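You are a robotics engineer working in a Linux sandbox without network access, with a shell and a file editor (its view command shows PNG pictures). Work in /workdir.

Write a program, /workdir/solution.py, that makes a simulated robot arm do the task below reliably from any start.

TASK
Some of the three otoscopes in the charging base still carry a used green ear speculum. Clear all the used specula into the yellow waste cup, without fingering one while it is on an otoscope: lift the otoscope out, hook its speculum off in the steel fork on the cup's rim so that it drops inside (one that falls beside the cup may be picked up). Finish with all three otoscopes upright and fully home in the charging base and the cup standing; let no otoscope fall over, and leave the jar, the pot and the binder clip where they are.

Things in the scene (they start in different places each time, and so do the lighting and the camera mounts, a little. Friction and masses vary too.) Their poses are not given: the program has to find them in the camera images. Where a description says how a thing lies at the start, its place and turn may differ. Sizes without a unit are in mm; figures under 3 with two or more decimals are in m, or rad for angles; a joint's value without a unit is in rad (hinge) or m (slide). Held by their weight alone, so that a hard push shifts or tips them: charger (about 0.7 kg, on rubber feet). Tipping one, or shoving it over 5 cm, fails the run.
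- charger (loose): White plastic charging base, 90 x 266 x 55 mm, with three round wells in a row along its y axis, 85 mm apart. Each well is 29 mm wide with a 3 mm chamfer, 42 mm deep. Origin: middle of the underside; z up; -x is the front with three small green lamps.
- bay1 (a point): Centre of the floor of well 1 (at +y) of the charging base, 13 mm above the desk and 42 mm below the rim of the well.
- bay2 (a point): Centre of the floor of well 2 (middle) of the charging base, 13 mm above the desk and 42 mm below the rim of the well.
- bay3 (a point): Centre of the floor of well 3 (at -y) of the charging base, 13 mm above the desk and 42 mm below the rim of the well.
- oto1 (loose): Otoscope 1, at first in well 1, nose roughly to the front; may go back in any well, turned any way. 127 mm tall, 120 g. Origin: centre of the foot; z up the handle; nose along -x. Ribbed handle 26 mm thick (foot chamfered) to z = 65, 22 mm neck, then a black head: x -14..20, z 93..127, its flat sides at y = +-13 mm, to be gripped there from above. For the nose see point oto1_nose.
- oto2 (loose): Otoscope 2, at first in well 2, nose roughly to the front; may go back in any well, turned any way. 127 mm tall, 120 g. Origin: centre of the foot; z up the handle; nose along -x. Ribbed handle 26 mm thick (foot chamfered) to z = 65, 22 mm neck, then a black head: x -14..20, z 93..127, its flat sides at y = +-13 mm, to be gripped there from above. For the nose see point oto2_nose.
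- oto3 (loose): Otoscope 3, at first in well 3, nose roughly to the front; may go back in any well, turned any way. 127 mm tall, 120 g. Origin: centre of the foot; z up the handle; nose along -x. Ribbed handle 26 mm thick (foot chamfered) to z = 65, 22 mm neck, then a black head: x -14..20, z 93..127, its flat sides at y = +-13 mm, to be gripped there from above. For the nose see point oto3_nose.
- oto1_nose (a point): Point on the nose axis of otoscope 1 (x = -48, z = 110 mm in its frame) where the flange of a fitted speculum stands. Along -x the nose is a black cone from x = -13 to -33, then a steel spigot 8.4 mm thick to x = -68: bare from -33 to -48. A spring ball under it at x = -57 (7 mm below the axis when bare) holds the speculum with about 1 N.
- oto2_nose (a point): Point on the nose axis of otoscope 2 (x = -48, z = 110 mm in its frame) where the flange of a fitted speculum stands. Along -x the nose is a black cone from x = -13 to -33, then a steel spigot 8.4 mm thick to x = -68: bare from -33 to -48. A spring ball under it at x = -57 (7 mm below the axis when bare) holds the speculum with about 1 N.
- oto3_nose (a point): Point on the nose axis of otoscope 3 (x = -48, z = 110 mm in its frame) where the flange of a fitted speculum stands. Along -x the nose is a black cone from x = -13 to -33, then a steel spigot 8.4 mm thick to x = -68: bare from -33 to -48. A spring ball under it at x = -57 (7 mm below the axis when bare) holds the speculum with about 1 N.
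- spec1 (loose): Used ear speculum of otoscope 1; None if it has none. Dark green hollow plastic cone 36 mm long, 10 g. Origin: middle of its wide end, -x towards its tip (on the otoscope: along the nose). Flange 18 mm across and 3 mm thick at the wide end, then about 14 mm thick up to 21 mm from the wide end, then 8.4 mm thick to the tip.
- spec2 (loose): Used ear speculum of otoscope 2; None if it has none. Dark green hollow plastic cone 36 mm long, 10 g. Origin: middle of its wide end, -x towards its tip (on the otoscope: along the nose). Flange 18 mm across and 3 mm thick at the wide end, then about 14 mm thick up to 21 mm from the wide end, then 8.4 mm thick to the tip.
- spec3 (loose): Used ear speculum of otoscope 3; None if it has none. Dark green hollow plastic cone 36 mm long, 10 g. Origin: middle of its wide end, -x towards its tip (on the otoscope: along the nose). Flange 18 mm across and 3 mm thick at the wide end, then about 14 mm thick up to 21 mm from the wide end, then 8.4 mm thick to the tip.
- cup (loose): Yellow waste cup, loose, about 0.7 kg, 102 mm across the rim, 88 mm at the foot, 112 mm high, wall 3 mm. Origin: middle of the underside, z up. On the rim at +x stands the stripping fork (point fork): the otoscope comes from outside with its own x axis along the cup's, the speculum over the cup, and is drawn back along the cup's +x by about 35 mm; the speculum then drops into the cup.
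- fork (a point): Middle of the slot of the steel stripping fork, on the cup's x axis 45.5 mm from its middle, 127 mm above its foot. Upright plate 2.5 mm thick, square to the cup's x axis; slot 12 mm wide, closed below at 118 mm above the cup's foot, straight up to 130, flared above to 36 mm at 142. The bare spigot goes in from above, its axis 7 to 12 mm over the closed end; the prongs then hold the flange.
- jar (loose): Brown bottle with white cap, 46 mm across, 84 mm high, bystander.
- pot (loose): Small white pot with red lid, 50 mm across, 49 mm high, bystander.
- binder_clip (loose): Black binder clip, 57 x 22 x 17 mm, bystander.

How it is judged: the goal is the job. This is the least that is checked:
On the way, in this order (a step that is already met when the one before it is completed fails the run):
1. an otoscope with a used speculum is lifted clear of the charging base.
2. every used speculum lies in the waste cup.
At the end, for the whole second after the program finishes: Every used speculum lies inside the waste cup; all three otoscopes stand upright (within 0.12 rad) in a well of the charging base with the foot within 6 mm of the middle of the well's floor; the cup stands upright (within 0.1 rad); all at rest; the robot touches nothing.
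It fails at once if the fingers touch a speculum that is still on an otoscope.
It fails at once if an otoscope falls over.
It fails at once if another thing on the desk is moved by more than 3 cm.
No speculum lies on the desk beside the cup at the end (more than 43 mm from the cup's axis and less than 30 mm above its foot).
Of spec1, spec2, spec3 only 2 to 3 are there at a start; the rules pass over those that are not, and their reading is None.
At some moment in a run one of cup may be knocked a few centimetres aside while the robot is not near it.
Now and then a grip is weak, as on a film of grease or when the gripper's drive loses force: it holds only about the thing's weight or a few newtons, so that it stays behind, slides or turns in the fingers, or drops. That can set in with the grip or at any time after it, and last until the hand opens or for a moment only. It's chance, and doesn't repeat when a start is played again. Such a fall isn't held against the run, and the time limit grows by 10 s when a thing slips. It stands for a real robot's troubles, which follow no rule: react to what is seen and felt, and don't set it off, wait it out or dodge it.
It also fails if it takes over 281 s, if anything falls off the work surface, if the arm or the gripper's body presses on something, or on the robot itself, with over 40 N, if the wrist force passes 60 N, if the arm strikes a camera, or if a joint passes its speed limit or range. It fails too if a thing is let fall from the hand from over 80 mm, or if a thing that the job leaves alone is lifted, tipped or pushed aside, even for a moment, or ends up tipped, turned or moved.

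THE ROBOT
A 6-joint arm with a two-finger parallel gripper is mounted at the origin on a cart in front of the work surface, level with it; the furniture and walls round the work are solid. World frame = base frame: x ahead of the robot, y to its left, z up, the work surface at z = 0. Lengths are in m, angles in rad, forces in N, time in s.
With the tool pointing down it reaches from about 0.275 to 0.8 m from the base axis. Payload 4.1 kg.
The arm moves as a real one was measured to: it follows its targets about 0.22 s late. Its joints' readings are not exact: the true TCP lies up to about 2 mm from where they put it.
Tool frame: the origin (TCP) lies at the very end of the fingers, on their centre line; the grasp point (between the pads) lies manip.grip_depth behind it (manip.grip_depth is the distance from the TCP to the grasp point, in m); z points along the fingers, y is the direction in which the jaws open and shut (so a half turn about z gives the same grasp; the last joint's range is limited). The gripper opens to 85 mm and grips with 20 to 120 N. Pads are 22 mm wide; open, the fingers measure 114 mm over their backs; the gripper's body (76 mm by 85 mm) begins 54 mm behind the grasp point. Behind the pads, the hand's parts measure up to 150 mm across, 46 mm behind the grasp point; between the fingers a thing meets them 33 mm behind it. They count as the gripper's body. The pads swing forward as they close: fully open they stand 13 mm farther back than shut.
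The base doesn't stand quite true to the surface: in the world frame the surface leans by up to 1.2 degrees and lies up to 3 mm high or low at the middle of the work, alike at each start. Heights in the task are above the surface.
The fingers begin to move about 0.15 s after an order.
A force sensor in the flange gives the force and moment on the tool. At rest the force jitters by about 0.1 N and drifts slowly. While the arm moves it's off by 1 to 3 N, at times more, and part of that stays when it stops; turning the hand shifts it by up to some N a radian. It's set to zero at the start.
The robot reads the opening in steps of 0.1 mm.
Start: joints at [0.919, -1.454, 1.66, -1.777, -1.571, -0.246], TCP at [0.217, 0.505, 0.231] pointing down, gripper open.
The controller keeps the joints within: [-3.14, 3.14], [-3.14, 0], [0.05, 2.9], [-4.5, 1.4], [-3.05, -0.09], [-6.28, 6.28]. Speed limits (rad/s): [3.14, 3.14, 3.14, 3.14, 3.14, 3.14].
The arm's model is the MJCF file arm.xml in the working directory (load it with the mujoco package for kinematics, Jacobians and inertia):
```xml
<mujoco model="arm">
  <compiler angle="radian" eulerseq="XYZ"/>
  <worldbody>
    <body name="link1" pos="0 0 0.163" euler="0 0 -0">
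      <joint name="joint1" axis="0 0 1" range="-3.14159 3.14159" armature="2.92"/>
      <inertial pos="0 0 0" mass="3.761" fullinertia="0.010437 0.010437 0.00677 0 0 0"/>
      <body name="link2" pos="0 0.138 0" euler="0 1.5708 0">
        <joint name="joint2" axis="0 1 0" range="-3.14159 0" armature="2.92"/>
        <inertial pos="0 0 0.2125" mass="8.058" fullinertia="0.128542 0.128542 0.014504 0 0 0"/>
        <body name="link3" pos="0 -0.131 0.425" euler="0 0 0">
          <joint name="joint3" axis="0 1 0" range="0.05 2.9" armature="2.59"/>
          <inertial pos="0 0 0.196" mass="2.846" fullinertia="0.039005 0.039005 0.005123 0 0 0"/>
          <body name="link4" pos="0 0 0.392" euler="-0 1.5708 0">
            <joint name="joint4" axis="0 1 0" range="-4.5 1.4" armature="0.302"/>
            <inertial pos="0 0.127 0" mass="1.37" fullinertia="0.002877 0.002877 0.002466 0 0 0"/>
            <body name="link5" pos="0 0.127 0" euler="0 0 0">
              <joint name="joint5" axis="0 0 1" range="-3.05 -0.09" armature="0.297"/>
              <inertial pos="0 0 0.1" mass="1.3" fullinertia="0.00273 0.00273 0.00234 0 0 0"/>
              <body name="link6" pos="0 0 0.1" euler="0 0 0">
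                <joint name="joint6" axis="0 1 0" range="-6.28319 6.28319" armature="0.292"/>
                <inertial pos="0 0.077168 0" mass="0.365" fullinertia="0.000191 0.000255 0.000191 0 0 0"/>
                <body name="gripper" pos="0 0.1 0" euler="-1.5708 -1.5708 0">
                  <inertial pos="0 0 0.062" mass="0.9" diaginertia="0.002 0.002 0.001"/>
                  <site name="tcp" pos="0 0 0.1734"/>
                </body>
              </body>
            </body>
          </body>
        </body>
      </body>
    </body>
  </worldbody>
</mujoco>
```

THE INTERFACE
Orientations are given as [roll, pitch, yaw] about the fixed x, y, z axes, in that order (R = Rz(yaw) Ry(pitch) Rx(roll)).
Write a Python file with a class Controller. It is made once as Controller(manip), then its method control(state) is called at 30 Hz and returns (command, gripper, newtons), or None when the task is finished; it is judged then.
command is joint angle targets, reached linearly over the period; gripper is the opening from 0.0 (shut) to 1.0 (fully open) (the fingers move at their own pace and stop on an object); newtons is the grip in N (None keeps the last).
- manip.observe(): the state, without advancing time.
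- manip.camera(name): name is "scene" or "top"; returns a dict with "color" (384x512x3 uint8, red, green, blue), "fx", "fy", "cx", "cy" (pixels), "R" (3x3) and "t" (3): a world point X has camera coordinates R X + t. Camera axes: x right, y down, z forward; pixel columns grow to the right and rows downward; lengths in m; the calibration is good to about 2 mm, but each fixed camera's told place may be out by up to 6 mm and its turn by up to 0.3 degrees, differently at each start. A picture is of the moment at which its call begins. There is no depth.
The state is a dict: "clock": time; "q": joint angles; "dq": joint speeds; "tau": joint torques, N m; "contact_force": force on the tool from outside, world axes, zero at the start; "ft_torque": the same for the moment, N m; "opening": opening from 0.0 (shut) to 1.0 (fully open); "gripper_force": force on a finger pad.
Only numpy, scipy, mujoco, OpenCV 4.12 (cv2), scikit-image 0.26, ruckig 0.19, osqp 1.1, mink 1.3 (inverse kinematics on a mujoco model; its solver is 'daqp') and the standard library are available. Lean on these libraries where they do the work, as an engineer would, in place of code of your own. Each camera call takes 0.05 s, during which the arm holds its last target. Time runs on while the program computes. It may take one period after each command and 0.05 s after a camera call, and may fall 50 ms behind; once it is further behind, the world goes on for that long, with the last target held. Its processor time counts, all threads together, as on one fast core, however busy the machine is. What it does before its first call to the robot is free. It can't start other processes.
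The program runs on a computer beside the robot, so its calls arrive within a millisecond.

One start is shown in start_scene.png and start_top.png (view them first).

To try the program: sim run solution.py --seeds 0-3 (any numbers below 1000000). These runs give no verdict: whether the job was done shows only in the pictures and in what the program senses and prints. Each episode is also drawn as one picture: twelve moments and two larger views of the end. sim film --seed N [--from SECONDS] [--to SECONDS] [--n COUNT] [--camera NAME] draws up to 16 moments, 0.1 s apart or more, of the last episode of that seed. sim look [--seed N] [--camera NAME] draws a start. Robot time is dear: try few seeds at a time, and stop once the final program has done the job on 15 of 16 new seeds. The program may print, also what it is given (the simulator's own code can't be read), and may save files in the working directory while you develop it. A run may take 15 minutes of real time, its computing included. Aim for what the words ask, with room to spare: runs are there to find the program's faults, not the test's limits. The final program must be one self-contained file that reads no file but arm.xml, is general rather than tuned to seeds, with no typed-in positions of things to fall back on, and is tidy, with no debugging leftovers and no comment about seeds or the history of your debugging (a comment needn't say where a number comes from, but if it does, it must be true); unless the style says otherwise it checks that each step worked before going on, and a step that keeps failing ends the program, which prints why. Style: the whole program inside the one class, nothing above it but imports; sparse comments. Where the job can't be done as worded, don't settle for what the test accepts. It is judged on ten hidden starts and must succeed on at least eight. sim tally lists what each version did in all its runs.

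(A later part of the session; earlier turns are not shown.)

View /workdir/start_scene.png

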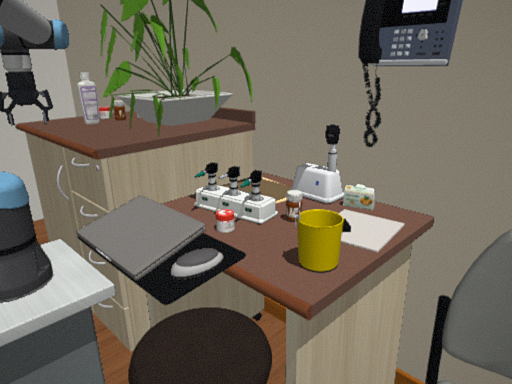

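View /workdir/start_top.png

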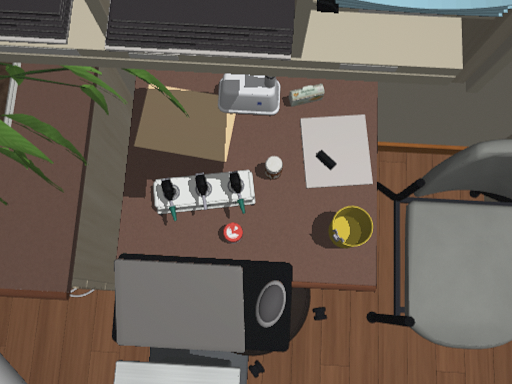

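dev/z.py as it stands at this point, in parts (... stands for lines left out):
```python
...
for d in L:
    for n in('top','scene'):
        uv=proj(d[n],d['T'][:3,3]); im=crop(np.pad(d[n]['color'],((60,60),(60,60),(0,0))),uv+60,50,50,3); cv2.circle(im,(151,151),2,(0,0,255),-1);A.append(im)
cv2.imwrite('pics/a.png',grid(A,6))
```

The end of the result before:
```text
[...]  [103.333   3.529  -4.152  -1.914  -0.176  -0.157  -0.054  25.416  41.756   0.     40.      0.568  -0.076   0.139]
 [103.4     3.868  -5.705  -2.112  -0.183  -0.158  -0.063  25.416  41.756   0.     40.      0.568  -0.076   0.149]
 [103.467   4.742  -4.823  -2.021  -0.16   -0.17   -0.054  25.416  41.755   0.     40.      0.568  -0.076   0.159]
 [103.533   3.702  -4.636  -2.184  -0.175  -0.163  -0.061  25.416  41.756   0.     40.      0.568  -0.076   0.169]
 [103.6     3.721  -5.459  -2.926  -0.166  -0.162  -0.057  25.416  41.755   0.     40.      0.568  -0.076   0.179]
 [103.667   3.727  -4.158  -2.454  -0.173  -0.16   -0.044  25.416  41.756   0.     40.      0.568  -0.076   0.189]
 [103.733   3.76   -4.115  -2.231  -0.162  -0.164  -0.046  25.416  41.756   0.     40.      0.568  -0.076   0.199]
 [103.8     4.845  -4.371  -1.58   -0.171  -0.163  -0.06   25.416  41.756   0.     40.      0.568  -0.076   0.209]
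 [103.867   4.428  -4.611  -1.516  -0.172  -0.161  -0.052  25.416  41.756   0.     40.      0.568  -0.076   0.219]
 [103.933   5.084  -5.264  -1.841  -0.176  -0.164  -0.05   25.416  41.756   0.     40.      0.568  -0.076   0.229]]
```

```bash
cd /workdir; cat > dev/mk.py <<'E'
import itertools,numpy as np,cv2,time,glob
from scipy.spatial.transform import Rotation
from util import *
exec(''.join(open(f'dev/{n}.txt').read() for n in('head','job','motion','vision')))
class M:
    grip_depth=.0187
    def observe(s): return dict(q=np.array([0.919,-1.454,1.66,-1.777,-1.571,-0.246]),opening=25.4/85,clock=0,gripper_force=0)
c=Controller(M()); c.dbg=lambda *a,**k:None
def fl(v): return dict(v,color=v['color'].astype(np.float32))
def views(i): return {n:c.corrected(dict(v,name=n),np.zeros(6)) for n,v in load(i).items()}
def lv(f): return {n:fl(v) for n,v in pickle.load(open(f,'rb')).items()}
def overlay(v,shape,w,h,s):
    uv=c.project(v,np.vstack([p for p,_ in shape])); m=((uv.min(0)+uv.max(0))/2).astype(int)
    im=crop(np.pad(v['color'],((99,99),(99,99),(0,0))),m+99,w,h,s)
    for p,_ in shape:
        q=(c.project(v,p)-m+(w,h)+.5)*s-.5; cv2.polylines(im,[cv2.convexHull(np.rint(q).astype(np.int32))],True,(255,0,255),1)
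    return im
def show(T): return str((T[:3,3]*1000).round(1))+str(Rotation.from_matrix(T[:3,:3]).as_euler('xyz',degrees=True).round(1))
np.set_printoptions(suppress=True,linewidth=200)
E
cat > dev/t4.py <<'E'
from mk import *
A=[]
for f in sorted(glob.glob('runs/*/hold*')):
    sc,bg,tool,hold,used=pickle.load(open(f,'rb'));sc=fl(sc);bg=fl(bg)
    fingers,body=c.hand(tool); P=c.pose((0,0,.106)); r=[]
    for sel in (slice(0,4),slice(7,None)):
        sh=lambda x:c.otoscope(tool@hold@P@c.pose((x[0],0,x[1]),pitch=x[2])@np.linalg.inv(P),used)[sel]
        p=c.patch(sc,sh([0,0,0]),backdrop=bg['color'],hidden_by=body+fingers,margin=5)
        r.append((c.fit([p],sh,[.01,.01,.2],[.0008,.0008,.012])[0]*[1e3,1e3,57.3]).round(1))
    print(f,used,*r); A.append(overlay(sc,c.otoscope(tool@hold,used),31,38,5))
cv2.imwrite('pics/a.png',grid(A,6))
for f in sorted(glob.glob('runs/*/cup*')):
    V=lv(f); c.cup=c.find_cup(V)
    if '027' in f: ch=c.fit_charger(V)
    r=[]
    for b in c.BAYS:
        T=ch@c.pose(b);t=c.speculum_turn(V['top'],T);u=t is not None;T=c.fit_seated(V,T@c.pose(yaw=t or 0),u)
        sh=lambda x:c.otoscope(T@P@c.pose(x[:3],*x[3:])@np.linalg.inv(P),u,True)
        x=c.fit([c.patch(v,sh(np.zeros(6))) for v in V.values()],sh,[.01]*3+[.2]*3,[.0008]*3+[.015]*3)[0]; r.append((x*np.repeat([1e3,57.3],3)).round(1))
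    print(f,*r)
E
OMP_NUM_THREADS=1 python dev/t4.py
```

View /workdir/pics/a.png

```text
runs/25958/hold_061.pkl True [-1.7  0.1 -2.5] [-0.8 -0.  -3.2]
runs/25958/hold_070.pkl False [-1.6  0.1 -2.6] [ 1.2  1.8 -4. ]
runs/25958/hold_087.pkl True [-2.4  0.  -2.6] [-1.6  0.8 -3.9]
runs/25958/hold_097.pkl False [-1.8  0.6 -2.1] [-0.7 -0.6 -1.2]
runs/38514/hold_049.pkl True [-1.5  0.5 -3.9] [ 6.8  6.4 -3.5]
runs/38514/hold_052.pkl True [-1.2  0.5 -3.2] [-1.9  1.  -3.2]
runs/38514/hold_082.pkl True [-1.  -3.7 -9.4] [ -0.8 -10.5   7.1]
runs/38514/hold_092.pkl False [-2.4 -6.3  0. ] [-3.2 -3.9 -2. ]
runs/38514/hold_107.pkl True [-1.2  0.5 -3.2] [-0.6  3.  -6.1]
runs/38514/hold_117.pkl False [-2.   0.5 -3. ] [-1.9 -1.1 -0.4]
runs/38514/hold_135.pkl True [-2.5  0.9 -3.5] [-1.6  2.2 -4.8]
runs/38514/hold_145.pkl False [-1.6  0.7 -1. ] [ 0.3  0.8 -2. ]
runs/25958/cup_027.pkl [-0.1 -0.2  0.2 -1.  -2.6 -1.4] [ 0.2 -0.1 -0.3  0.2  1.5  0.2] [-0.3  0.   0.1  0.6 -2.4 -0.2]
runs/25958/cup_040.pkl [-0.1 -0.1  0.2 -1.1 -2.7 -1.4] [ 0.2 -0.  -0.3  0.2  1.4  0.3] [-0.2 -0.   0.   0.9 -2.4 -0.3]
runs/25958/cup_054.pkl [-0.2 -0.2  0.2  0.2 -2.5 -1.3] [ 0.2  0.  -0.2 -0.   1.2  0.5] [-0.1 -0.1  0.   1.2 -2.5 -0.7]
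runs/25958/cup_079.pkl [-0.  -0.1  0.2 -0.8 -2.7 -1.3] [ 0.2 -0.  -0.2 -0.3  1.3  0.5] [ 0.1  0.1 -0.1 -0.   0.9  0.5]
runs/25958/cup_105.pkl [0. 0. 0. 0. 0. 0.] [ 0.2 -0.  -0.2 -0.   1.2  0.3] [ 0.2  0.  -0.1 -0.5  1.1  0.5]
runs/38514/cup_027.pkl [ 0.1  0.   0.1 -0.5 -1.2 -0.1] [-0.1 -0.   0.1 -0.2 -1.1 -0.2] [-0.   0.1  0.1  0.5 -1.4 -0. ]
runs/38514/cup_040.pkl [ 0.1  0.  -0.1 -0.4 -1.2 -0.5] [-0.1  0.   0.2 -0.2 -1.2 -0. ] [-0.1  0.1  0.1 -0.5 -0.9  0.1]
runs/38514/cup_060.pkl [ 0.2  0.  -0.1 -0.2 -1.2 -0.4] [-0.1 -0.1  0.2 -0.3 -1.  -0.3] [-0.3  0.1  0.1 -0.6 -1.5 -0.3]
runs/38514/cup_072.pkl [ 0.1  0.  -0.  -0.3 -1.2 -0.4] [-0.1  0.   0.1 -0.4 -0.9 -0. ] [-0.1  0.   0.1 -0.8 -1.2  0.2]
runs/38514/cup_098.pkl [ 0.1  0.   0.  -0.3 -1.3 -0.4] [-0.2  0.1  0.1 -0.3 -0.9 -0.1] [ 1.7  4.  -1.8 -6.4  3.1  4.7]
runs/38514/cup_126.pkl [ 0.1 -0.  -0.   0.1 -1.4 -0.5] [ 0.3 -0.  -0.2 -0.2  2.5  0.4] [ 2.   3.5 -1.9 -5.4  3.3  4.1]
runs/38514/cup_153.pkl [ 0.3 -0.  -0.2 -0.3  1.9  0.2] [ 0.3 -0.  -0.3 -0.1  2.3  0.5] [ 2.3  2.6 -1.3 -0.8  0.7  0.5]
```

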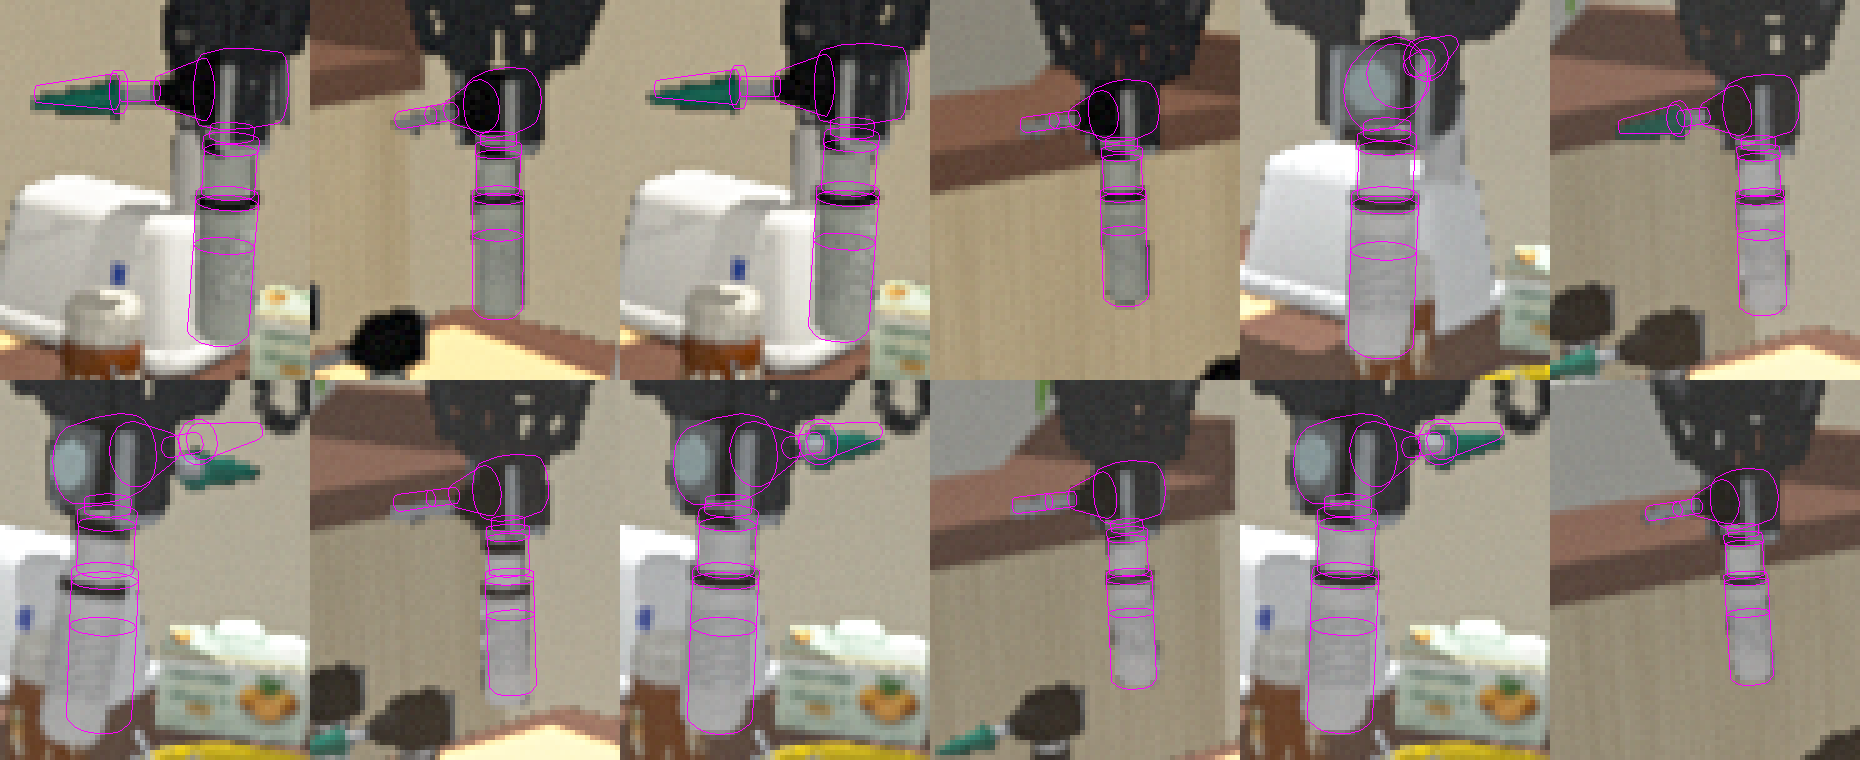

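```bash
cd /workdir; cat > dev/e.py <<'E'
from ed import *
V='dev/vision.txt';H='dev/head.txt';M='dev/motion.txt';J='dev/job.txt'
sub(H,"[200, 180, 30]])","[80, 85, 90]])")
sub(H,"    GRIP_HEIGHT = 0.106\n","    HEAD = np.array([0, 0, 0.106])\n    GRIP = 50.0\n    WELL_DEPTH = 0.042\n")
sub(V,"black, steel, green, yellow = range(4)","black, steel, green, lens, yellow = 0, 1, 2, 3, 3")
sub(V,"""            (lathe(0, (-13, 13), (-33, 6))""","""            (lathe(0, (19, 13), (22, 13)) + (0, 0, 0.11), lens),
            (lathe(0, (-13, 13), (-33, 6))""")
method(V,'look','''
    def look(self, name):
        """A picture with the calibrated camera pose."""
        view = self.manip.camera(name)
        return self.corrected(dict(view, name=name, color=view["color"].astype(np.float32)), self.camera_fix[name])

    def look_both(self):
        return {name: self.look(name) for name in self.camera_fix}
''')
sub(M,"empty = self.look()","empty = self.look_both()")
sub(M,'(self.look([name]) if name == "top" else empty)[name]["color"]','(self.look(name) if name == "top" else empty[name])["color"]')
sub(M,"self.look([name])[name]","self.look(name)")
sub(M,"        return {name: self.corrected(view, self.camera_fix[name]) for name, view in empty.items()}\n","")
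sub(M,"    def swing_twist(self",'''    def about(self, point, shift=(0, 0, 0), roll=0.0, pitch=0.0, yaw=0.0):
        """A turn about a point, followed by a shift."""
        return self.pose(np.add(point, shift), roll, pitch, yaw) @ self.pose(np.negative(point))

    def level(self, T, point):
        """T set upright, keeping its heading and the place of one of its points."""
        return self.pose(self.apply(T, point), yaw=self.heading(T)) @ self.pose(np.negative(point))

    def swing_twist(self''')
sub(M,"def feel_down(self, depth, speed, tare):","def feel_down(self, depth, speed, tare, slope=(0, 0)):")
sub(M,"            side = np.linalg.norm(force[:2])\n","            T[:2, 3] += np.multiply(slope, self.target[2, 3] - T[2, 3])\n            side = np.linalg.norm(force[:2])\n")
method(V,'fit_charger','''
    def fit_charger(self, views):
        """Refine the charger's pose from the three otoscopes, which lean a little in their wells."""
        def moved(x):
            return (charger @ self.about((0, 0, 0.1), x[:3], x[3], 0, x[4]),
                    [s @ self.about((0, 0, 0.022), pitch=p, yaw=y) for s, p, y in zip(seats, x[5:8], x[8:])])

        def shape_of(x):
            base, turned = moved(x)
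            return sum((self.otoscope(base @ s, used, True) for s, used in zip(turned, self.used)), [])

        charger = self.charger
        seats = [self.pose(bay, yaw=turn) for bay, turn in zip(self.BAYS, self.turns)]
        cup = self.placed(self.cup, self.cup_shape)
        for _ in range(2):
            patches = [self.patch(v, shape_of(np.zeros(11)), hidden_by=cup) for v in views.values()]
            charger, seats = moved(self.fit(patches, shape_of, [0.01] * 4 + [0.1] + [0.02] * 3 + [0.2] * 3,
                                            [0.0008] * 3 + [0.008] * 2 + [0.01] * 3 + [0.02] * 3))
        return charger, [charger @ seat for seat in seats]
''')
method(V,'fit_seated','''
    def fit_seated(self, views, k):
        """Refine the pose of one otoscope in its well."""
        def shape_of(x):
            return self.otoscope(T @ self.about(self.HEAD, x[:3], *x[3:]), self.used[k], True)

        T = self.seats[k]
        patches = [self.patch(v, shape_of(np.zeros(6)), hidden_by=self.in_front(v, T, k)) for v in views.values()]
        x = self.fit(patches, shape_of, [0.004] * 3 + [0.02, 0.02, 0.2], [0.0008] * 3 + [0.015] * 3)
        return T @ self.about(self.HEAD, x[:3], *x[3:])

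    def head_seen(self, views, T):
        points = self.apply(T, self.box((-4, 4), (-3, 3), (107, 115)))
        return all(np.median(self.sample(v, v["color"].max(2), points)) < 70 for v in views.values())

    def in_front(self, view, T, k):
        """The cup and the otoscopes other than k that stand nearer to the camera than T."""
        things = [(self.cup, self.placed(self.cup, self.cup_shape))]
        things += [(seat, self.otoscope(seat, self.used[j])) for j, seat in enumerate(self.seats) if j != k]
        reach = np.linalg.norm(T[:2, 3] - view["eye"][:2])
        return sum((shape for at, shape in things if np.linalg.norm(at[:2, 3] - view["eye"][:2]) < reach), [])
''')
method(V,'cup_shift','''
    def cup_moved(self, scene, hidden_by=()):
        """Whether the cup has left the place it had at the last survey."""
        hidden_by = sum(self.hand(self.tool()), list(hidden_by))
        now, before = (self.fit([self.cup_patch(view, self.cup, hidden_by, 6)],
                                lambda x: self.placed(self.pose((*x, 0)) @ self.cup, self.cup_shape),
                                [0.03] * 2, [0.0015] * 2, self.CUP_PALETTE) for view in (scene, self.views["scene"]))
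        self.dbg("cupshift", (now - before) * 1000)  # DBG
        return np.linalg.norm(now - before) > 0.0025
''')
method(V,'see_hold','''
    def backdrop_without(self, k):
        """The scene picture of the last survey with otoscope k painted out."""
        scene, shape = self.views["scene"], self.otoscope(self.seats[k], self.used[k], True)
        window, image = self.window(scene, shape, 6), scene["color"].copy()
        mask = ndimage.binary_dilation(self.render(scene, shape, window).sum(2) > 0.1).astype(np.uint8)
        image[window] = cv2.inpaint(image[window].astype(np.uint8), mask, 2, cv2.INPAINT_NS)
        return image

    def see_hold(self, scene, k, in_well=False):
        """Measure otoscope k's pose in the hand: between flat pads it can only slide and pitch.

        Updates self.hold and returns whether the otoscope was made out.
        """
        def held(x):
            return self.about((0, 0, -self.manip.grip_depth), (x[0], 0, x[1]), pitch=x[2]) @ self.hold

        def shape_of(x):
            return self.otoscope(tool @ held(x), self.used[k], in_well) + fingers

        def misfit(patch, shape):
            return np.log1p(np.square(self.mismatch(patch, shape, prior=30) / 2)).sum()

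        def patch_at(x, margin):
            return self.patch(scene, shape_of(x), backdrop=self.backdrop, hidden_by=hidden_by, margin=margin)

        def refined(start):
            return start + self.fit([patch_at(start, 4)], lambda x: shape_of(start + x),
                                    [0.003, 0.01, 0.1], [0.0008, 0.0008, 0.012])

        tool, still = self.tool(), np.zeros(3)
        fingers, body = self.hand(tool)
        hidden_by = body + self.in_front(scene, tool @ self.hold, k)
        wide = patch_at(still, 22)
        guesses = itertools.product((-0.008, 0, 0.008), np.arange(-2, 4) * 0.007, np.arange(-3, 4) * 0.12)
        guess = min(guesses, key=lambda x: misfit(wide, shape_of(x)))
        x = min((refined(np.array(g)) for g in {guess, tuple(still)}), key=lambda x: misfit(wide, shape_of(x)))
        close = patch_at(x, 1)
        unexplained = misfit(close, shape_of(x)) / misfit(close, fingers)
        self.dbg("hold", (x * [1000, 1000, 57.3]).round(1), round(unexplained, 2), pic=(scene, shape_of(x)), data=(scene, dict(color=self.backdrop), tool, self.hold, k, in_well, list(self.used), self.seats, self.cup))  # DBG
        if unexplained < 0.85:
            self.hold = held(x)
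        return unexplained < 0.85
''')
s=open(V).read().replace("x, _ = self.fit(","x = self.fit(").replace("fine, _ = self.fit(","fine = self.fit(").replace("return result.x * step, result.cost","return result.x * step").replace(", and the cost there.",".");open(V,'w').write(s)
E
python dev/e.py
cat > dev/job.txt <<'E'
    # ---------------------------------------------------------------- the job

    def run(self):
        yield from self.calibrate()
        tries = collections.Counter()
        while True:
            yield from self.survey()
            step, action = self.next_step()
            if action is None:
                print("Done: the specula are in the cup and the otoscopes are home.")
                return
            tries[step] += 1
            if tries[step] > 5:
                raise RuntimeError(f"five tries did not {step}")
            self.dbg("STEP", step)  # DBG
            yield from action

    def next_step(self):
        """Each step is chosen from a fresh survey, so one that didn't work comes up again."""
        for k in range(3):
            if not self.present[k]:
                raise RuntimeError(f"otoscope {k + 1} is not in its well")
        used = [k for k in range(3) if self.used[k]]
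        if used and self.fork_room(self.cup, self.obstacles()) < 0:
            return "turn the fork towards free desk", self.turn_cup()
        if used:
            k = min(used, key=lambda k: np.linalg.norm(self.seats[k][:2, 3] - self.cup[:2, 3]))
            return f"strip otoscope {k + 1}", self.clear(k)
        return None, None

    def survey(self):
        """Move the arm out of the cameras' way and find everything."""
        yield from self.travel(self.pose(self.PARK) @ self.DOWN)
        yield from self.settle()
        self.views = views = self.look_both()
        self.cup = self.find_cup(views)
        first = self.charger is None
        if first:
            self.charger = self.find_charger(views["top"])
        self.seats = [self.charger @ self.pose(bay, yaw=turn) for bay, turn in zip(self.BAYS, self.turns)]
        self.present = [first or self.head_seen(views, seat) for seat in self.seats]
        seen = [self.speculum_turn(views["top"], seat) for seat in self.seats]
        self.used = [turn is not None for turn in seen]
        self.turns += [turn or 0.0 for turn in seen]
        if all(self.present):
            self.charger, self.seats = self.fit_charger(views)
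            self.seats = [self.fit_seated(views, k) for k in range(3)]
        if first:
            self.clutter = self.find_clutter(views["top"])
            self.desk = self.find_desk(views["top"])
        self.dbg("cup", self.cup, "charger", self.charger, self.present, self.used, np.array([(np.linalg.inv(self.charger) @ s)[2, 3] * 1000 - 13 for s in self.seats]), pic=(views["top"], self.placed(self.cup, self.cup_shape[1:])), data=views)  # DBG

    # ---------------------------------------------------------------- the cup

    def obstacles(self):
        standing = [points for seat in self.seats for points, _ in self.otoscope(seat, True)]
        return KDTree(np.vstack([self.clutter] + standing))

    def fork_room(self, cup, obstacles):
        """Spare room for hand and otoscope behind the fork, and for the otoscope to stay over the desk."""
        balls = np.array([(0, 0, z, 14) for z in range(10, 100, 15)] + [(5, y, 105, 20) for y in (-12, 12)]
                         + [(0, y, 150, 22) for y in (-35, 0, 35)]) / 1000
        stops = self.SLOT - self.SPIGOT + np.outer((0, 0.5, 1), (self.STROKE, 0, 0))
        gaps = obstacles.query(self.apply(cup, stops[:, None] + balls[:, :3]))[0] - balls[:, 3]
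        inside = cv2.pointPolygonTest(self.desk, tuple(self.apply(cup, stops[-1])[:2]), True)
        return min(gaps.min() - 0.015, inside - 0.01)

    def turn_cup(self):
        """Pinch the rim and slide the cup round its own axis until the fork faces free desk."""
        def pinch_room(angle):
            path = [self.apply(cup @ self.pose(yaw=angle + a) @ pinch, balls[:, :3]) for a in np.linspace(0, turn, 16)]
            return (obstacles.query(np.array(path))[0] - balls[:, 3]).min()

        obstacles = self.obstacles()
        cup = self.level(self.cup, (0, 0, 0.1))
        pinch = self.pose((0.0482, 0, 0.092), pitch=0.0625) @ self.DOWN @ self.pose(yaw=np.pi / 2)
        balls = np.array([(0, s * y, z, r) for s in (-1, 1)
                          for y, z, r in ((18, -10, 14), (18, -28, 14), (35, -58, 20))]) / 1000
        wanted = max(np.arange(-3.1, 3.15, 0.1),
                     key=lambda a: min(self.fork_room(cup @ self.pose(yaw=a), obstacles), 0.03) - 0.005 * abs(a))
        for turn in (wanted, wanted / 2):
            angle = max(np.arange(1.0, 2 * np.pi - 1.0, 0.15), key=pinch_room)
            if pinch_room(angle) > 0.008 and abs(turn) > 0.04:
                break
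        else:
            raise RuntimeError("there is no room behind the fork and none to turn the cup")
        self.dbg("turn", turn, angle, pinch_room(angle), self.fork_room(self.cup, obstacles))  # DBG
        if (cup @ self.pose(yaw=angle + turn / 2) @ pinch)[0, 0] < 0:
            pinch = pinch @ self.pose(yaw=np.pi)
        grasp = cup @ self.pose(yaw=angle) @ pinch
        self.opening, self.newtons = 0.28, 25.0
        yield from self.travel(grasp)
        yield from self.guarded(self.pose((0, 0, 0.035)) @ grasp, 0.1)
        if self.cup_moved(self.look("scene")) or not (yield from self.guarded(grasp, 0.04)):
            return
        yield from self.set_jaws(0.0)
        tare = yield from self.mean_force()
        for s in np.linspace(0, np.pi, round((0.8 + 1.3 * abs(turn)) / self.PERIOD)):
            self.aim(cup @ self.pose(yaw=angle + turn * (1 - np.cos(s)) / 2) @ pinch)
            yield
            if np.linalg.norm(self.state["contact_force"] - tare) > 30 or self.grip_weak():
                break
        self.yaw = self.swing_twist(self.target)[1]
        yield from self.settle()
        yield from self.set_jaws(0.28)

    # ---------------------------------------------------------------- one otoscope

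    def holding(self, T):
        """The tool pose that puts the held otoscope at T."""
        return T @ np.linalg.inv(self.hold)

    def grip_weak(self):
        return self.state["gripper_force"] < 0.7 * min(self.newtons, self.GRIP)

    def hand_empty(self):
        return self.state["opening"] < 0.2

    def grip_sound(self, scene, k):
        """Whether otoscope k is felt to be held firmly and seen about where it was gripped."""
        if self.hand_empty():
            return False
        seen = self.see_hold(scene, k)
        points = [self.HEAD, self.FLANGE, self.HEAD / 2]
        slip = np.linalg.norm(self.apply(self.hold, points) - self.apply(self.fresh_hold, points), axis=1).max()
        if seen and slip < 0.006 and not self.grip_weak():
            return True
        print(f"Otoscope {k + 1} is slipping: taking it back for a new grip.")
        self.newtons = 2 * self.GRIP
        return False

    def clear(self, k):
        if not (yield from self.lift_out(k)):
            return
        if self.used[k] and self.grip_sound(self.look("scene"), k):
            yield from self.strip(k)
        yield from self.put_home(k)

    def lift_out(self, k):
        """Returns whether the otoscope has left its well in the hand."""
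        seat = self.seats[k]
        seat = self.level(seat, self.HEAD) @ self.about(self.HEAD, pitch=-np.arcsin(seat[2, 0]))
        self.backdrop = self.backdrop_without(k)
        self.hold = self.fresh_hold
        grasp = self.holding(seat)
        self.opening, self.newtons = 0.6, self.GRIP
        yield from self.travel(grasp)
        if not (yield from self.guarded(grasp, 0.08)):
            return False
        yield from self.set_jaws(0.0)
        if abs(self.state["opening"] * 0.085 - 0.026) < 0.003:
            yield from self.guarded(self.pose((0, 0, 0.02)) @ grasp, 0.04, 20)
            if not self.grip_weak():
                yield from self.move(self.holding(self.at_height(seat, self.CARRY_HEIGHT)), 0.15)
                yield from self.settle()
                return True
            yield from self.guarded(grasp, 0.03)
        print(f"The grip on otoscope {k + 1} is poor: letting go in the well.")
        yield from self.set_jaws(0.6)
        return False

    def strip(self, k):
        """Lower the bare spigot into the fork and draw back, unless the grip or the cup has shifted."""
        hooked = self.level(self.cup, self.SLOT) @ self.pose(self.SLOT - self.SPIGOT)
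        above = self.at_height(hooked, self.CARRY_HEIGHT)
        poised = hooked @ self.pose((0, 0, 0.028))
        for stop, speed in ((above, 0.3), (poised, 0.15)):
            yield from self.move(self.holding(stop), speed)
            yield from self.settle()
            scene = self.look("scene")
            if not self.grip_sound(scene, k):
                break
            if self.cup_moved(scene, self.otoscope(self.tool() @ self.hold, True)):
                print("The cup has moved: taking the otoscope back to look again.")
                break
        else:
            yield from self.move(self.pose(self.apply(poised, self.SPIGOT) - self.apply(self.target @ self.hold, self.SPIGOT)) @ self.target)
            tare = yield from self.mean_force()
            left = yield from self.feel_down(0.028, 0.02, tare)
            self.dbg("slot", left, self.state["contact_force"] - tare, self.state["ft_torque"])  # DBG
            if left < 0.0025 and not self.grip_weak():
                yield from self.draw_back(k, hooked[:3, 0])
        rise = self.CARRY_HEIGHT - (self.target @ self.hold)[2, 3]
        yield from self.move(self.pose((0, 0, max(rise, 0))) @ self.target, 0.15)

    def draw_back(self, k, direction):
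        """In two halves, so that an otoscope that stays behind in the fork isn't pulled out of the hand."""
        start, before = self.target, self.apply(self.hold, self.HEAD)
        if not (yield from self.guarded(self.pose(0.015 * direction) @ start, 0.03)):
            return
        self.see_hold(self.look("scene"), k)
        if before[0] - self.apply(self.hold, self.HEAD)[0] > 0.006:
            print(f"Otoscope {k + 1} stayed behind in the fork.")
            yield from self.guarded(self.pose(0.01 * direction) @ start, 0.03)
        elif (yield from self.guarded(self.pose(self.STROKE * direction) @ start, 0.03)):
            self.used[k] = False

    def put_home(self, k):
        """Stand the held otoscope in its well, nose turned so that the scene camera sees it from the side."""
        ray = self.BAYS[k] - self.apply(np.linalg.inv(self.charger), self.views["scene"]["eye"])
        self.turns[k] = max(np.linspace(-0.45, 0.45, 7), key=lambda a: abs(np.sin(a - np.arctan2(ray[1], ray[0]))))
        home = self.level(self.charger @ self.pose(self.BAYS[k], yaw=self.turns[k]), (0, 0, 0.03))
        for search in ((0, 0), (0, 0), (4, 0), (-4, 0), (0, 4), (0, -4)):
            for _ in range(2):
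                if self.hand_empty():
                    print(f"Otoscope {k + 1} has left the hand.")
                    return
                yield from self.move(self.holding(self.at_height(home, self.CARRY_HEIGHT)))
                yield from self.settle()
                self.see_hold(self.look("scene"), k)
                if (self.target @ self.hold)[2, 2] > np.cos(0.04) or self.grip_weak():
                    break
            if (yield from self.insert(k, home @ self.pose((*np.divide(search, 1000), 0)))):
                yield from self.set_jaws(0.6)
                return
            rise = self.CARRY_HEIGHT - (self.target @ self.hold)[2, 3]
            yield from self.move(self.pose((0, 0, rise)) @ self.target, 0.15)
        raise RuntimeError(f"otoscope {k + 1} does not go into its well")

    def insert(self, k, home):
        """Foot into the well, head over it, down to the floor. Returns whether it is safe to let go."""
        held = self.target @ self.hold
        mouth = self.apply(home, (0, 0, self.WELL_DEPTH + 0.01))
        if not (yield from self.guarded(self.pose(mouth - held[:3, 3]) @ self.target, 0.15, 8)):
            return False
        tare = yield from self.mean_force()
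        if (yield from self.feel_down(0.018, 0.02, tare)) > 0.002:
            self.dbg("blocked", self.state["contact_force"] - tare)  # DBG
            return False
        lean = self.HEAD[2] * held[:2, 2] * (held[2, 2] < np.cos(0.04))
        if not (yield from self.feel_down(0.022, 0.03, tare, -lean / 0.022)):
            yield from self.feel_down(0.016, 0.015, tare)
        yield from self.settle()
        felt = self.apply(np.linalg.inv(home) @ self.tool(), self.hold[:3, 3])
        seen = self.see_hold(self.look("scene"), k, in_well=True)
        head = self.apply(np.linalg.inv(home) @ self.tool() @ self.hold, self.HEAD) - self.HEAD
        neck = self.apply(np.linalg.inv(home) @ self.tool() @ self.hold, self.HEAD / 2)
        self.dbg("home", felt * 1000, head * 1000, neck * 1000, self.state["contact_force"] - tare)  # DBG
        return (head[2] < 0.02 and np.hypot(*neck[:2]) < 0.009) if seen else felt[2] < 0.005

E
python - <<'E'
import sys; sys.path.insert(0,'dev')
from ed import *
H='dev/head.txt'
sub(H,"import itertools","import collections\nimport itertools")
sub(H,"        self.program = self.run()","""        self.fresh_hold = np.linalg.inv(self.pose(self.HEAD) @ self.DOWN @ self.pose((0, 0, manip.grip_depth)))
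        self.charger, self.turns = None, np.zeros(3)
        self.program = self.run()""")
sub('dev/dbg.txt',"    if r is None or len","    if r is None: print('real', round(_t.time() - _t0))\n    if r is None or len")
sub('dev/dbg.txt',"hashlib as _h","time as _t\n_t0 = _t.time()")
E
sh dev/build.sh; time sim run dev/dbgsol.py --seeds 8-11
```

```text
seed 8: ran (187.26 s, 13.96 s of it while the program computed)
  peaks (forces smoothed over 0.04 s; joint_speed as a share of its limit): {'wrist_N': 20.64, 'joint_speed': 0.59}
  printed:
    tag 50137
    top [ 0.0006  0.0007  0.001  -0.0009  0.001   0.0004] [[-0.94, -0.64], [-0.9, -0.78], [-0.78, -0.75], [-0.84, -0.82]] [[-0.02, 0.05], [-0.01, -0.03], [0.04, 0.04], [-0.01, -0.06]]
    scene [-0.0019 -0.0025 -0.0029  0.0007  0.0014 -0.0046] [[-0.23, 1.96], [-0.12, 2.3], [-0.21, 1.45], [-0.44, 1.02]] [[0.05, 0.02], [0.01, 0.1], [0.01, -0.01], [-0.07, -0.1]]
    26.4 cup [494.5, -347.6, 1.0][-0.4, -0.5, 27.5] charger [589.5, -17.2, 0.9][0.1, -0.0, 18.4] [True, True, True] [True, True, True] [-0.3, 0.23, 0.27]
    26.4 STEP strip otoscope 3
    34.6 hold [-1.6, -0.8, 1.0] 0.3200
    36.7 hold [-2.2, -0.4, -0.5] 0.2600
    36.7 cupshift [26.93, 44.98]
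    The cup has moved: taking the otoscope back to look again.
    39.0 hold [1.3, 0.0, 0.9] 0.4800
    44.7 hold [0.8, 0.3, -0.6] 0.4000
    44.7 home [0.37, -0.07, 1.16] [-0.59, -0.04, 0.85] [-0.22, -0.05, 53.85] [-0.63, 0.69, 4.08]
    48.5 cup [521.5, -303.0, 0.9][-0.3, -0.8, 24.0] charger [589.9, -17.2, 1.0][-0.1, -0.0, 18.0] [True, True, True] [True, True, True] [-0.19, -0.08, 0.02]
    48.5 STEP turn the fork towards free desk
    48.5 turn -0.5000 4.9000 0.1237 -0.0103
    52.9 cupshift [-0.04, -0.02]
    60.9 cup [520.8, -304.0, 0.8][-0.1, -0.8, -3.5] charger [589.6, -17.3, 1.0][-0.1, -0.0, 18.2] [True, True, True] [True, True, True] [-0.23, -0.01, 0.02]
    60.9 STEP strip otoscope 3
    69.0 hold [-1.7, -0.9, 0.9] 0.4500
      !! 70.61 grip force 52.3 -> 27.0 opening 25.6
      !! 70.64 grip force 27.0 -> 10.8 opening 25.8
      !! 70.71 grip force 8.3 -> 56.4 opening 25.3
    71.0 hold [-0.2, 4.3, 1.6] 0.3600
    Otoscope 3 is slipping: taking it back for a new grip.
      !! 71.37 grip force 56.4 -> 101.9 opening 24.8
    73.4 hold [0.0, 0.0, 0.0] 0.5500
    79.0 hold [0.4, 0.1, 1.0] 0.3600
    79.0 home [0.26, -0.03, 0.45] [0.57, -0.01, 0.3] [1.6, -0.02, 53.31] [-0.72, 0.33, 3.6]
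    83.0 cup [520.8, -303.9, 0.8][0.0, -0.7, -4.2] charger [589.8, -17.2, 1.0][-0.0, -0.0, 18.0] [True, True, True] [True, True, True] [-0.33, -0.01, 0.19]
    83.0 STEP strip otoscope 3
    90.9 hold [-2.2, -1.1, 0.8] 0.4900
    93.0 hold [0.5, 0.4, 0.3] 0.3400
    93.0 cupshift [-0.4, -0.18]
    95.0 hold [0.5, 0.4, -1.1] 0.2100
    95.0 cupshift [-0.48, -0.47]
    97.4 slot 0.0000 [0.13, 0.04, -0.13] [-0.01, -0.08, -0.04]
    98.5 hold [-0.5, -0.4, 0.4] 0.1700
    103.2 hold [0.3, -0.3, 0.2] 0.5600
    109.0 hold [-0.8, 0.1, 3.5] 0.5000
    109.0 home [0.4, -0.06, 0.68] [-1.04, -0.04, 0.55] [2.47, -0.05, 53.66] [0.19, -0.26, 3.7]
    112.8 cup [520.8, -303.9, 0.9][-0.0, -0.8, -3.4] charger [589.6, -17.2, 0.9][-0.1, -0.0, 17.7] [True, True, True] [True, True, False] [-0.11, 0.16, 0.05]
    112.8 STEP strip otoscope 2
    120.9 hold [-2.6, -0.9, 1.2] 0.4100
    123.4 hold [0.2, 0.4, -1.1] 0.3600
    123.4 cupshift [-0.13, 0.04]
    125.3 hold [0.8, 0.4, -0.5] 0.2000
    125.3 cupshift [0.12, -0.05]
    127.7 slot 0.0000 [-0.2, 0.04, -0.99] [-0.01, -0.04, -0.04]
    128.9 hold [-1.0, -0.4, 0.6] 0.1700
    133.8 hold [0.9, -0.2, -0.6] 0.5100
    139.6 hold [0.6, 0.5, -1.8] 0.4600
    139.6 home [0.31, -0.02, 0.62] [1.98, -0.01, 0.22] [-0.21, -0.02, 53.26] [-1.9, 0.24, 5.44]
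    143.4 cup [520.6, -304.0, 0.8][-0.1, -0.6, -3.6] charger [588.5, -17.3, 0.9][-0.1, 0.0, 18.2] [True, True, True] [True, False, False] [-0.11, 0.04, 0.03]
    143.4 STEP strip otoscope 1
    The grip on otoscope 1 is poor: letting go in the well.
    154.2 cup [520.8, -303.8, 1.0][0.0, -0.8, -3.5] charger [588.8, -17.2, 1.0][-0.1, 0.0, 17.4] [True, True, True] [True, False, False] [0.13, -0.01, 0.04]
    154.2 STEP strip otoscope 1
    161.9 hold [-3.4, -1.6, 1.4] 0.3300
    164.6 hold [1.0, 0.8, -0.1] 0.3600
    164.6 cupshift [-0.39, -0.22]
    166.7 hold [0.4, 0.2, -1.0] 0.2000
    166.7 cupshift [-0.44, -0.51]
    169.1 slot 0.0000 [-0.22, -0.39, -0.33] [0.01, -0.07, -0.03]
    170.3 hold [-0.8, -0.3, 0.7] 0.1700
    175.5 hold [0.9, -0.2, -0.5] 0.5000
    181.2 hold [-0.0, 0.0, -0.0] 0.4800
    181.2 home [0.39, -0.03, 0.59] [1.16, -0.02, 0.55] [0.74, -0.02, 53.56] [-0.46, 0.15, 4.64]
    185.0 cup [520.9, -303.9, 0.7][-0.1, -0.8, -3.0] charger [589.5, -17.4, 1.0][-0.1, 0.0, 17.8] [True, True, True] [False, False, False] [-0.07, 0.07, 0.09]
    Done: the specula are in the cup and the otoscopes are home.
    real 594
seed 9: ran (154.99 s, 10.79 s of it while the program computed)
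  peaks (forces smoothed over 0.04 s; joint_speed as a share of its limit): {'wrist_N': 18.29, 'joint_speed': 0.59}
  printed:
    tag 58041
    top [-0.0023 -0.0009  0.003   0.0031 -0.0011  0.0014] [[0.6, 2.51], [0.69, 2.41], [1.29, 2.21], [1.27, 2.38]] [[-0.09, -0.05], [-0.09, 0.13], [0.09, 0.02], [0.1, -0.07]]
    scene [ 0.0032 -0.0009 -0.0027  0.0043 -0.0019  0.0015] [[2.09, 2.58], [1.75, 2.45], [1.63, 2.48], [2.0, 2.66]] [[0.06, -0.03], [-0.03, -0.01], [-0.06, 0.02], [0.05, 0.06]]
    26.5 cup [543.5, -341.5, 0.2][-0.4, -0.0, 53.9] charger [627.9, -136.7, 1.4][-0.2, 0.0, 32.9] [True, True, True] [True, True, True] [-0.11, 0.07, 0.05]
    26.5 STEP turn the fork towards free desk
    26.5 turn -1.0000 3.7000 0.0977 -0.0278
    31.0 cupshift [-0.18, -0.15]
    40.4 cup [542.6, -340.3, 0.3][-0.1, -0.2, -1.1] charger [627.5, -137.0, 1.3][-0.2, 0.0, 32.5] [True, True, True] [True, True, True] [-0.01, 0.22, 0.03]
    40.4 STEP strip otoscope 3
    48.5 hold [0.8, 0.1, 1.8] 0.2200
    50.5 hold [-2.8, -0.8, -1.2] 0.2500
    50.5 cupshift [-49.81, -50.59]
    The cup has moved: taking the otoscope back to look again.
    52.5 hold [-0.2, 0.2, -0.3] 0.2800
    58.3 hold [2.6, 0.9, -0.9] 0.2200
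    58.3 home [0.35, -0.25, 0.32] [3.44, -0.17, -0.53] [2.4, -0.21, 52.48] [-0.5, -0.13, 3.4]
    62.4 cup [503.5, -381.5, -0.3][-0.3, -0.3, -1.8] charger [627.7, -137.0, 1.5][-0.3, 0.0, 32.4] [True, True, True] [True, True, True] [-0.05, 0.04, 0.13]
    62.4 STEP strip otoscope 3
    70.6 hold [-1.5, -0.6, 0.8] 0.2200
    72.5 hold [-0.3, -0.0, 0.3] 0.2400
    72.5 cupshift [-0.03, 0.04]
    74.5 hold [0.1, 0.3, -0.2] 0.2200
    74.5 cupshift [-0.08, -0.03]
    76.9 slot 0.0000 [-0.24, 0.14, -0.09] [0.0, -0.08, 0.05]
    78.0 hold [-0.5, -0.1, -0.4] 0.2100
    82.6 hold [-0.6, -0.4, -0.0] 0.3000
    88.1 hold [2.2, 0.8, -0.2] 0.2500
    88.1 home [-0.72, -0.0, 0.28] [1.55, 0.02, -0.5] [1.36, 0.01, 52.5] [-3.48, 0.6, 5.45]
    92.3 cup [503.2, -381.6, 0.3][-0.3, -0.2, -1.1] charger [627.1, -137.1, 1.2][-0.1, -0.0, 32.1] [True, True, True] [True, True, False] [-0.03, 0.19, -0.05]
    92.3 STEP strip otoscope 2
      !! 97.84 grip force 5.1 -> 55.7 opening 25.3
    100.3 hold [-1.6, 1.6, 0.8] 0.2100
    102.7 hold [-0.5, 0.0, 0.2] 0.2600
    102.7 cupshift [-0.02, -0.0]
    104.6 hold [0.6, 0.4, -0.0] 0.2300
    104.6 cupshift [-0.1, -0.09]
    106.9 slot 0.0000 [-0.43, 0.19, -0.1] [0.0, -0.08, 0.05]
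    108.1 hold [0.4, 0.0, -1.4] 0.2100
    112.8 hold [-0.8, -0.5, 1.3] 0.3400
    118.5 hold [1.2, 0.5, 0.0] 0.2700
    118.5 home [0.49, 0.03, 0.53] [-0.9, 0.06, 0.04] [0.39, 0.04, 53.05] [0.12, 0.3, 3.33]
    122.4 cup [503.2, -381.6, 0.3][-0.3, -0.2, -0.9] charger [626.5, -137.7, 1.3][-0.1, -0.0, 32.6] [True, True, True] [True, False, False] [-0.06, 0.13, -0.08]
    122.4 STEP strip otoscope 1
    130.0 hold [-3.0, -0.9, 1.4] 0.2800
    132.4 hold [1.6, 0.4, -0.0] 0.2500
    132.4 cupshift [-0.19, -0.15]
    134.4 hold [0.4, 0.5, -0.6] 0.2200
    134.4 cupshift [-0.01, -0.0]
    136.7 slot 0.0000 [0.03, -0.6, -0.21] [0.0, -0.1, 0.05]
    137.8 hold [0.1, 0.1, -0.7] 0.2200
    142.9 hold [-0.7, -0.7, 0.3] 0.4500
    148.6 hold [1.5, 0.7, -0.3] 0.3300
    148.6 home [0.89, 1.05, 0.49] [1.62, 1.03, -0.25] [1.73, 1.04, 52.75] [-0.21, 0.63, 2.89]
    152.5 cup [503.2, -381.6, 0.1][-0.3, -0.2, -0.9] charger [626.9, -137.7, 1.3][-0.1, -0.0, 32.5] [True, True, True] [False, False, False] [-0.03, 0.04, -0.08]
    Done: the specula are in the cup and the otoscopes are home.
    real 503
seed 10: ran (158.13 s, 10.95 s of it while the program computed)
  peaks (forces smoothed over 0.04 s; joint_speed as a share of its limit): {'wrist_N': 23.79, 'joint_speed': 0.59}
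  printed:
    tag 46224
    top [-0.0001 -0.0007  0.0038 -0.0006 -0.0011  0.0012] [[0.57, -0.32], [0.75, -0.64], [1.25, -0.74], [1.09, -0.6]] [[-0.09, 0.07], [0.01, 0.0], [0.1, 0.01], [-0.01, -0.08]]
    scene [-0.     -0.0025 -0.0039  0.0038  0.0008 -0.0005] [[0.51, 3.37], [0.47, 3.37], [0.16, 2.94], [0.3, 2.87]] [[0.06, -0.0], [0.03, 0.03], [-0.12, 0.03], [0.01, -0.03]]
    26.4 cup [472.2, -368.1, 0.0][0.1, 0.3, -90.8] charger [588.5, -37.3, 0.9][-0.1, 0.0, 23.6] [True, True, True] [True, True, True] [0.06, 0.0, 0.2]
    26.4 STEP strip otoscope 3
    The grip on otoscope 3 is poor: letting go in the well.
    37.7 cup [472.1, -368.1, 0.1][-0.0, 0.3, -90.9] charger [589.2, -37.0, 0.9][-0.1, 0.0, 24.3] [True, True, True] [True, True, True] [-0.03, -0.11, 0.14]
    37.7 STEP strip otoscope 3
    45.5 hold [-2.0, -0.7, 0.5] 0.1800
    48.4 hold [0.5, 0.3, -0.2] 0.4100
    48.4 cupshift [-0.56, -0.53]
    50.5 hold [-0.3, 0.0, 0.1] 0.2800
    50.5 cupshift [0.03, -0.09]
    52.9 slot 0.0000 [0.43, 0.1, 0.11] [-0.01, 0.05, -0.07]
    54.0 hold [-0.4, 0.1, 0.4] 0.3400
    59.4 hold [1.2, -0.4, -1.4] 0.4200
    62.3 blocked [-6.4, -2.03, 6.58]
    64.3 hold [-0.6, -0.0, -0.2] 0.4000
    69.8 hold [1.2, 0.6, -1.2] 0.4200
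    69.8 home [-0.8, -0.49, 0.46] [0.75, -0.43, -0.11] [-0.48, -0.46, 52.9] [-2.87, 0.15, 6.2]
    73.7 cup [509.5, -293.5, 0.4][0.1, 0.2, -90.0] charger [589.5, -37.1, 0.7][-0.2, -0.0, 23.2] [True, True, True] [True, True, False] [0.39, -0.08, 0.06]
    73.7 STEP strip otoscope 2
    81.4 hold [-0.4, -0.3, -0.1] 0.3800
    84.2 hold [-0.3, -0.1, 0.1] 0.4100
    84.2 cupshift [-0.53, -0.46]
    86.2 hold [0.2, 0.1, -0.6] 0.3300
    86.2 cupshift [-0.2, -0.32]
    88.6 slot 0.0000 [-0.04, 0.1, 0.01] [-0.0, 0.05, -0.06]
    89.8 hold [-0.8, -0.0, 0.6] 0.3500
    95.0 hold [0.8, -0.3, -1.1] 0.5500
    100.6 hold [0.3, 0.8, -0.8] 0.4700
    100.6 home [0.35, -0.09, 0.61] [2.49, -0.05, -0.16] [0.82, -0.07, 52.86] [-1.0, -0.3, 4.58]
    104.5 cup [509.5, -293.4, 0.3][0.0, 0.2, -90.1] charger [589.2, -36.9, 0.6][-0.2, -0.0, 22.9] [True, True, True] [True, False, False] [0.43, -0.17, 0.03]
    104.5 STEP strip otoscope 1
      !! 111.01 grip force 53.0 -> 27.0 opening 25.6
      !! 111.04 grip force 27.0 -> 13.5 opening 25.8
      !! 111.14 grip force 10.6 -> 56.7 opening 25.3
    111.9 hold [0.1, 5.2, 2.4] 0.2800
    Otoscope 1 is slipping: taking it back for a new grip.
      !! 112.32 grip force 56.7 -> 102.0 opening 24.7
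    114.0 hold [-2.6, -0.3, 0.9] 0.4500
    119.7 hold [0.4, 0.4, 0.2] 0.3500
    119.7 home [0.24, -0.03, 0.84] [-1.09, -0.02, 0.37] [-0.07, -0.02, 53.38] [-0.17, 0.36, 3.67]
    123.4 cup [509.5, -293.4, 0.4][0.1, 0.2, -90.1] charger [589.6, -36.9, 0.6][-0.2, -0.0, 22.7] [True, True, True] [True, False, False] [-0.02, -0.13, 0.08]
    123.4 STEP strip otoscope 1
    131.3 hold [-1.3, -1.0, 0.9] 0.4100
    134.1 hold [-0.2, 0.4, 0.0] 0.4400
    134.1 cupshift [-0.27, -0.25]
    136.1 hold [0.2, 0.1, -0.7] 0.3200
    136.1 cupshift [0.17, 0.01]
    138.3 slot 0.0000 [-0.34, 0.09, 0.31] [-0.04, 0.05, -0.05]
    139.4 hold [-0.8, 0.1, 0.5] 0.3300
    144.9 hold [0.6, -0.6, -1.1] 0.5100
    151.4 hold [0.7, 0.5, -0.1] 0.5200
    151.4 home [-0.99, -0.38, 0.94] [1.68, -0.34, 0.46] [0.54, -0.36, 53.47] [-3.49, -0.05, 5.8]
    155.1 cup [509.5, -293.4, 0.3][0.0, 0.2, -90.2] charger [590.3, -37.0, 0.6][-0.2, -0.0, 22.9] [True, True, True] [False, False, False] [0.14, -0.2, 0.11]
    Done: the specula are in the cup and the otoscopes are home.
    real 506
seed 11: ran (154.41 s, 12.88 s of it while the program computed)
  peaks (forces smoothed over 0.04 s; joint_speed as a share of its limit): {'wrist_N': 21.12, 'joint_speed': 0.59}
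  printed:
    tag 69060
    top [ 0.0032  0.0003  0.0028 -0.004   0.0001 -0.0015] [[-0.42, -3.91], [-0.15, -3.7], [0.15, -3.51], [-0.09, -3.75]] [[-0.11, -0.07], [-0.02, 0.1], [0.09, 0.08], [0.04, -0.14]]
    scene [ 0.0021 -0.0004 -0.0013 -0.0018 -0.0024 -0.0016] [[1.72, -0.2], [1.53, -0.1], [1.58, -0.43], [1.75, -0.42]] [[0.03, 0.05], [-0.06, 0.05], [0.01, -0.11], [0.05, -0.0]]
    26.4 cup [535.2, -368.2, 0.6][-0.2, -0.4, 93.8] charger [555.8, -42.6, 0.3][0.1, -0.0, -3.9] [True, True, True] [True, True, True] [-0.19, -0.04, -0.08]
    26.4 STEP turn the fork towards free desk
    26.4 turn -0.9000 3.2500 0.1148 -0.0258
    31.2 cupshift [-17.49, 39.54]
    34.6 cup [518.5, -329.6, 0.7][-0.3, -0.5, 97.1] charger [556.0, -42.5, 0.3][0.2, -0.0, -3.9] [True, True, True] [True, True, True] [-0.25, -0.04, 0.0]
    34.6 STEP turn the fork towards free desk
    34.6 turn -1.5000 3.5500 0.0837 -0.0220
    39.2 cupshift [0.67, 0.62]
    45.6 cup [517.6, -330.8, 0.3][-0.3, -0.6, 96.6] charger [556.0, -42.5, 0.3][0.2, 0.0, -4.1] [True, True, True] [True, True, True] [-0.23, -0.04, 0.02]
    45.6 STEP turn the fork towards free desk
    45.6 turn -1.4000 3.5500 0.0860 -0.0221
    50.2 cupshift [0.26, 0.2]
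    60.1 cup [517.0, -331.3, 0.1][0.1, -0.0, 10.3] charger [556.0, -42.5, 0.3][0.2, -0.0, -4.0] [True, True, True] [True, True, True] [-0.12, 0.0, 0.05]
    60.1 STEP strip otoscope 3
    68.3 hold [-1.7, -0.9, -0.7] 0.4100
    70.4 hold [0.1, 0.4, 0.1] 0.2200
    70.4 cupshift [-0.17, 0.07]
    72.5 hold [1.1, 0.3, 0.4] 0.1800
    72.5 cupshift [0.03, -0.15]
    74.9 slot 0.0000 [-0.6, 0.26, -0.41] [-0.01, -0.01, 0.02]
    76.0 hold [0.4, 0.4, -1.1] 0.2000
    80.8 hold [-1.1, -1.4, 0.4] 0.4700
    86.8 hold [1.1, 0.6, -0.8] 0.3600
    86.8 home [0.24, 0.01, 0.82] [0.61, 0.01, 0.23] [0.2, 0.01, 53.23] [0.45, -0.06, 2.76]
    90.5 cup [516.9, -331.4, 0.1][0.0, -0.0, 11.0] charger [555.7, -42.4, 0.1][0.2, 0.0, -4.2] [True, True, True] [True, True, False] [0.09, 0.05, 0.04]
    90.5 STEP strip otoscope 2
    98.6 hold [-1.8, -1.2, 1.4] 0.4700
    101.0 hold [-0.6, 0.5, -0.3] 0.2300
    101.0 cupshift [-0.15, -0.02]
    103.0 hold [1.5, 0.5, -0.3] 0.1800
    103.0 cupshift [0.01, -0.18]
    105.4 slot 0.0000 [-0.19, -0.25, 0.22] [0.01, -0.09, 0.01]
    106.6 hold [-0.2, -0.1, -0.0] 0.2100
    111.5 hold [-0.8, -0.7, -0.4] 0.5700
    117.2 hold [1.5, 0.6, -0.8] 0.2800
    117.2 home [0.27, 0.05, 0.88] [2.41, 0.03, 0.25] [1.32, 0.04, 53.26] [0.09, 0.36, 3.46]
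    120.9 cup [517.0, -331.4, 0.1][0.0, -0.0, 10.3] charger [555.8, -42.4, 0.1][0.1, 0.0, -4.1] [True, True, True] [True, False, False] [0.08, 0.07, 0.11]
    120.9 STEP strip otoscope 1
    128.8 hold [-2.3, -1.2, 0.8] 0.4200
    131.4 hold [0.0, 0.5, -0.0] 0.2200
    131.4 cupshift [-0.35, -0.05]
    133.5 hold [1.3, 0.4, -0.2] 0.1900
    133.5 cupshift [-0.09, -0.15]
    135.9 slot 0.0000 [0.11, 0.25, 0.5] [-0.01, -0.06, 0.01]
    137.1 hold [0.5, 0.5, -1.3] 0.2000
    142.4 hold [-1.1, -1.1, 0.5] 0.4300
    148.0 hold [1.0, 0.4, -1.4] 0.3600
    148.0 home [0.47, 0.19, 0.73] [0.38, 0.13, 0.39] [-0.33, 0.16, 53.39] [-1.04, 0.64, 4.62]
    151.9 cup [516.9, -331.4, 0.1][0.0, -0.0, 10.4] charger [556.1, -42.7, 0.1][0.1, 0.0, -4.4] [True, True, True] [False, False, False] [-0.01, 0.19, -0.04]
    Done: the specula are in the cup and the otoscopes are home.
    real 475
seed 8 drawn, picture: /workdir/pics/film_30_8.png
seed 9 drawn, picture: /workdir/pics/film_30_9.png
seed 10 drawn, picture: /workdir/pics/film_30_10.png
seed 11 drawn, picture: /workdir/pics/film_30_11.png
4 run

real	10m15.832s
user	0m0.049s
sys	0m0.010s
```

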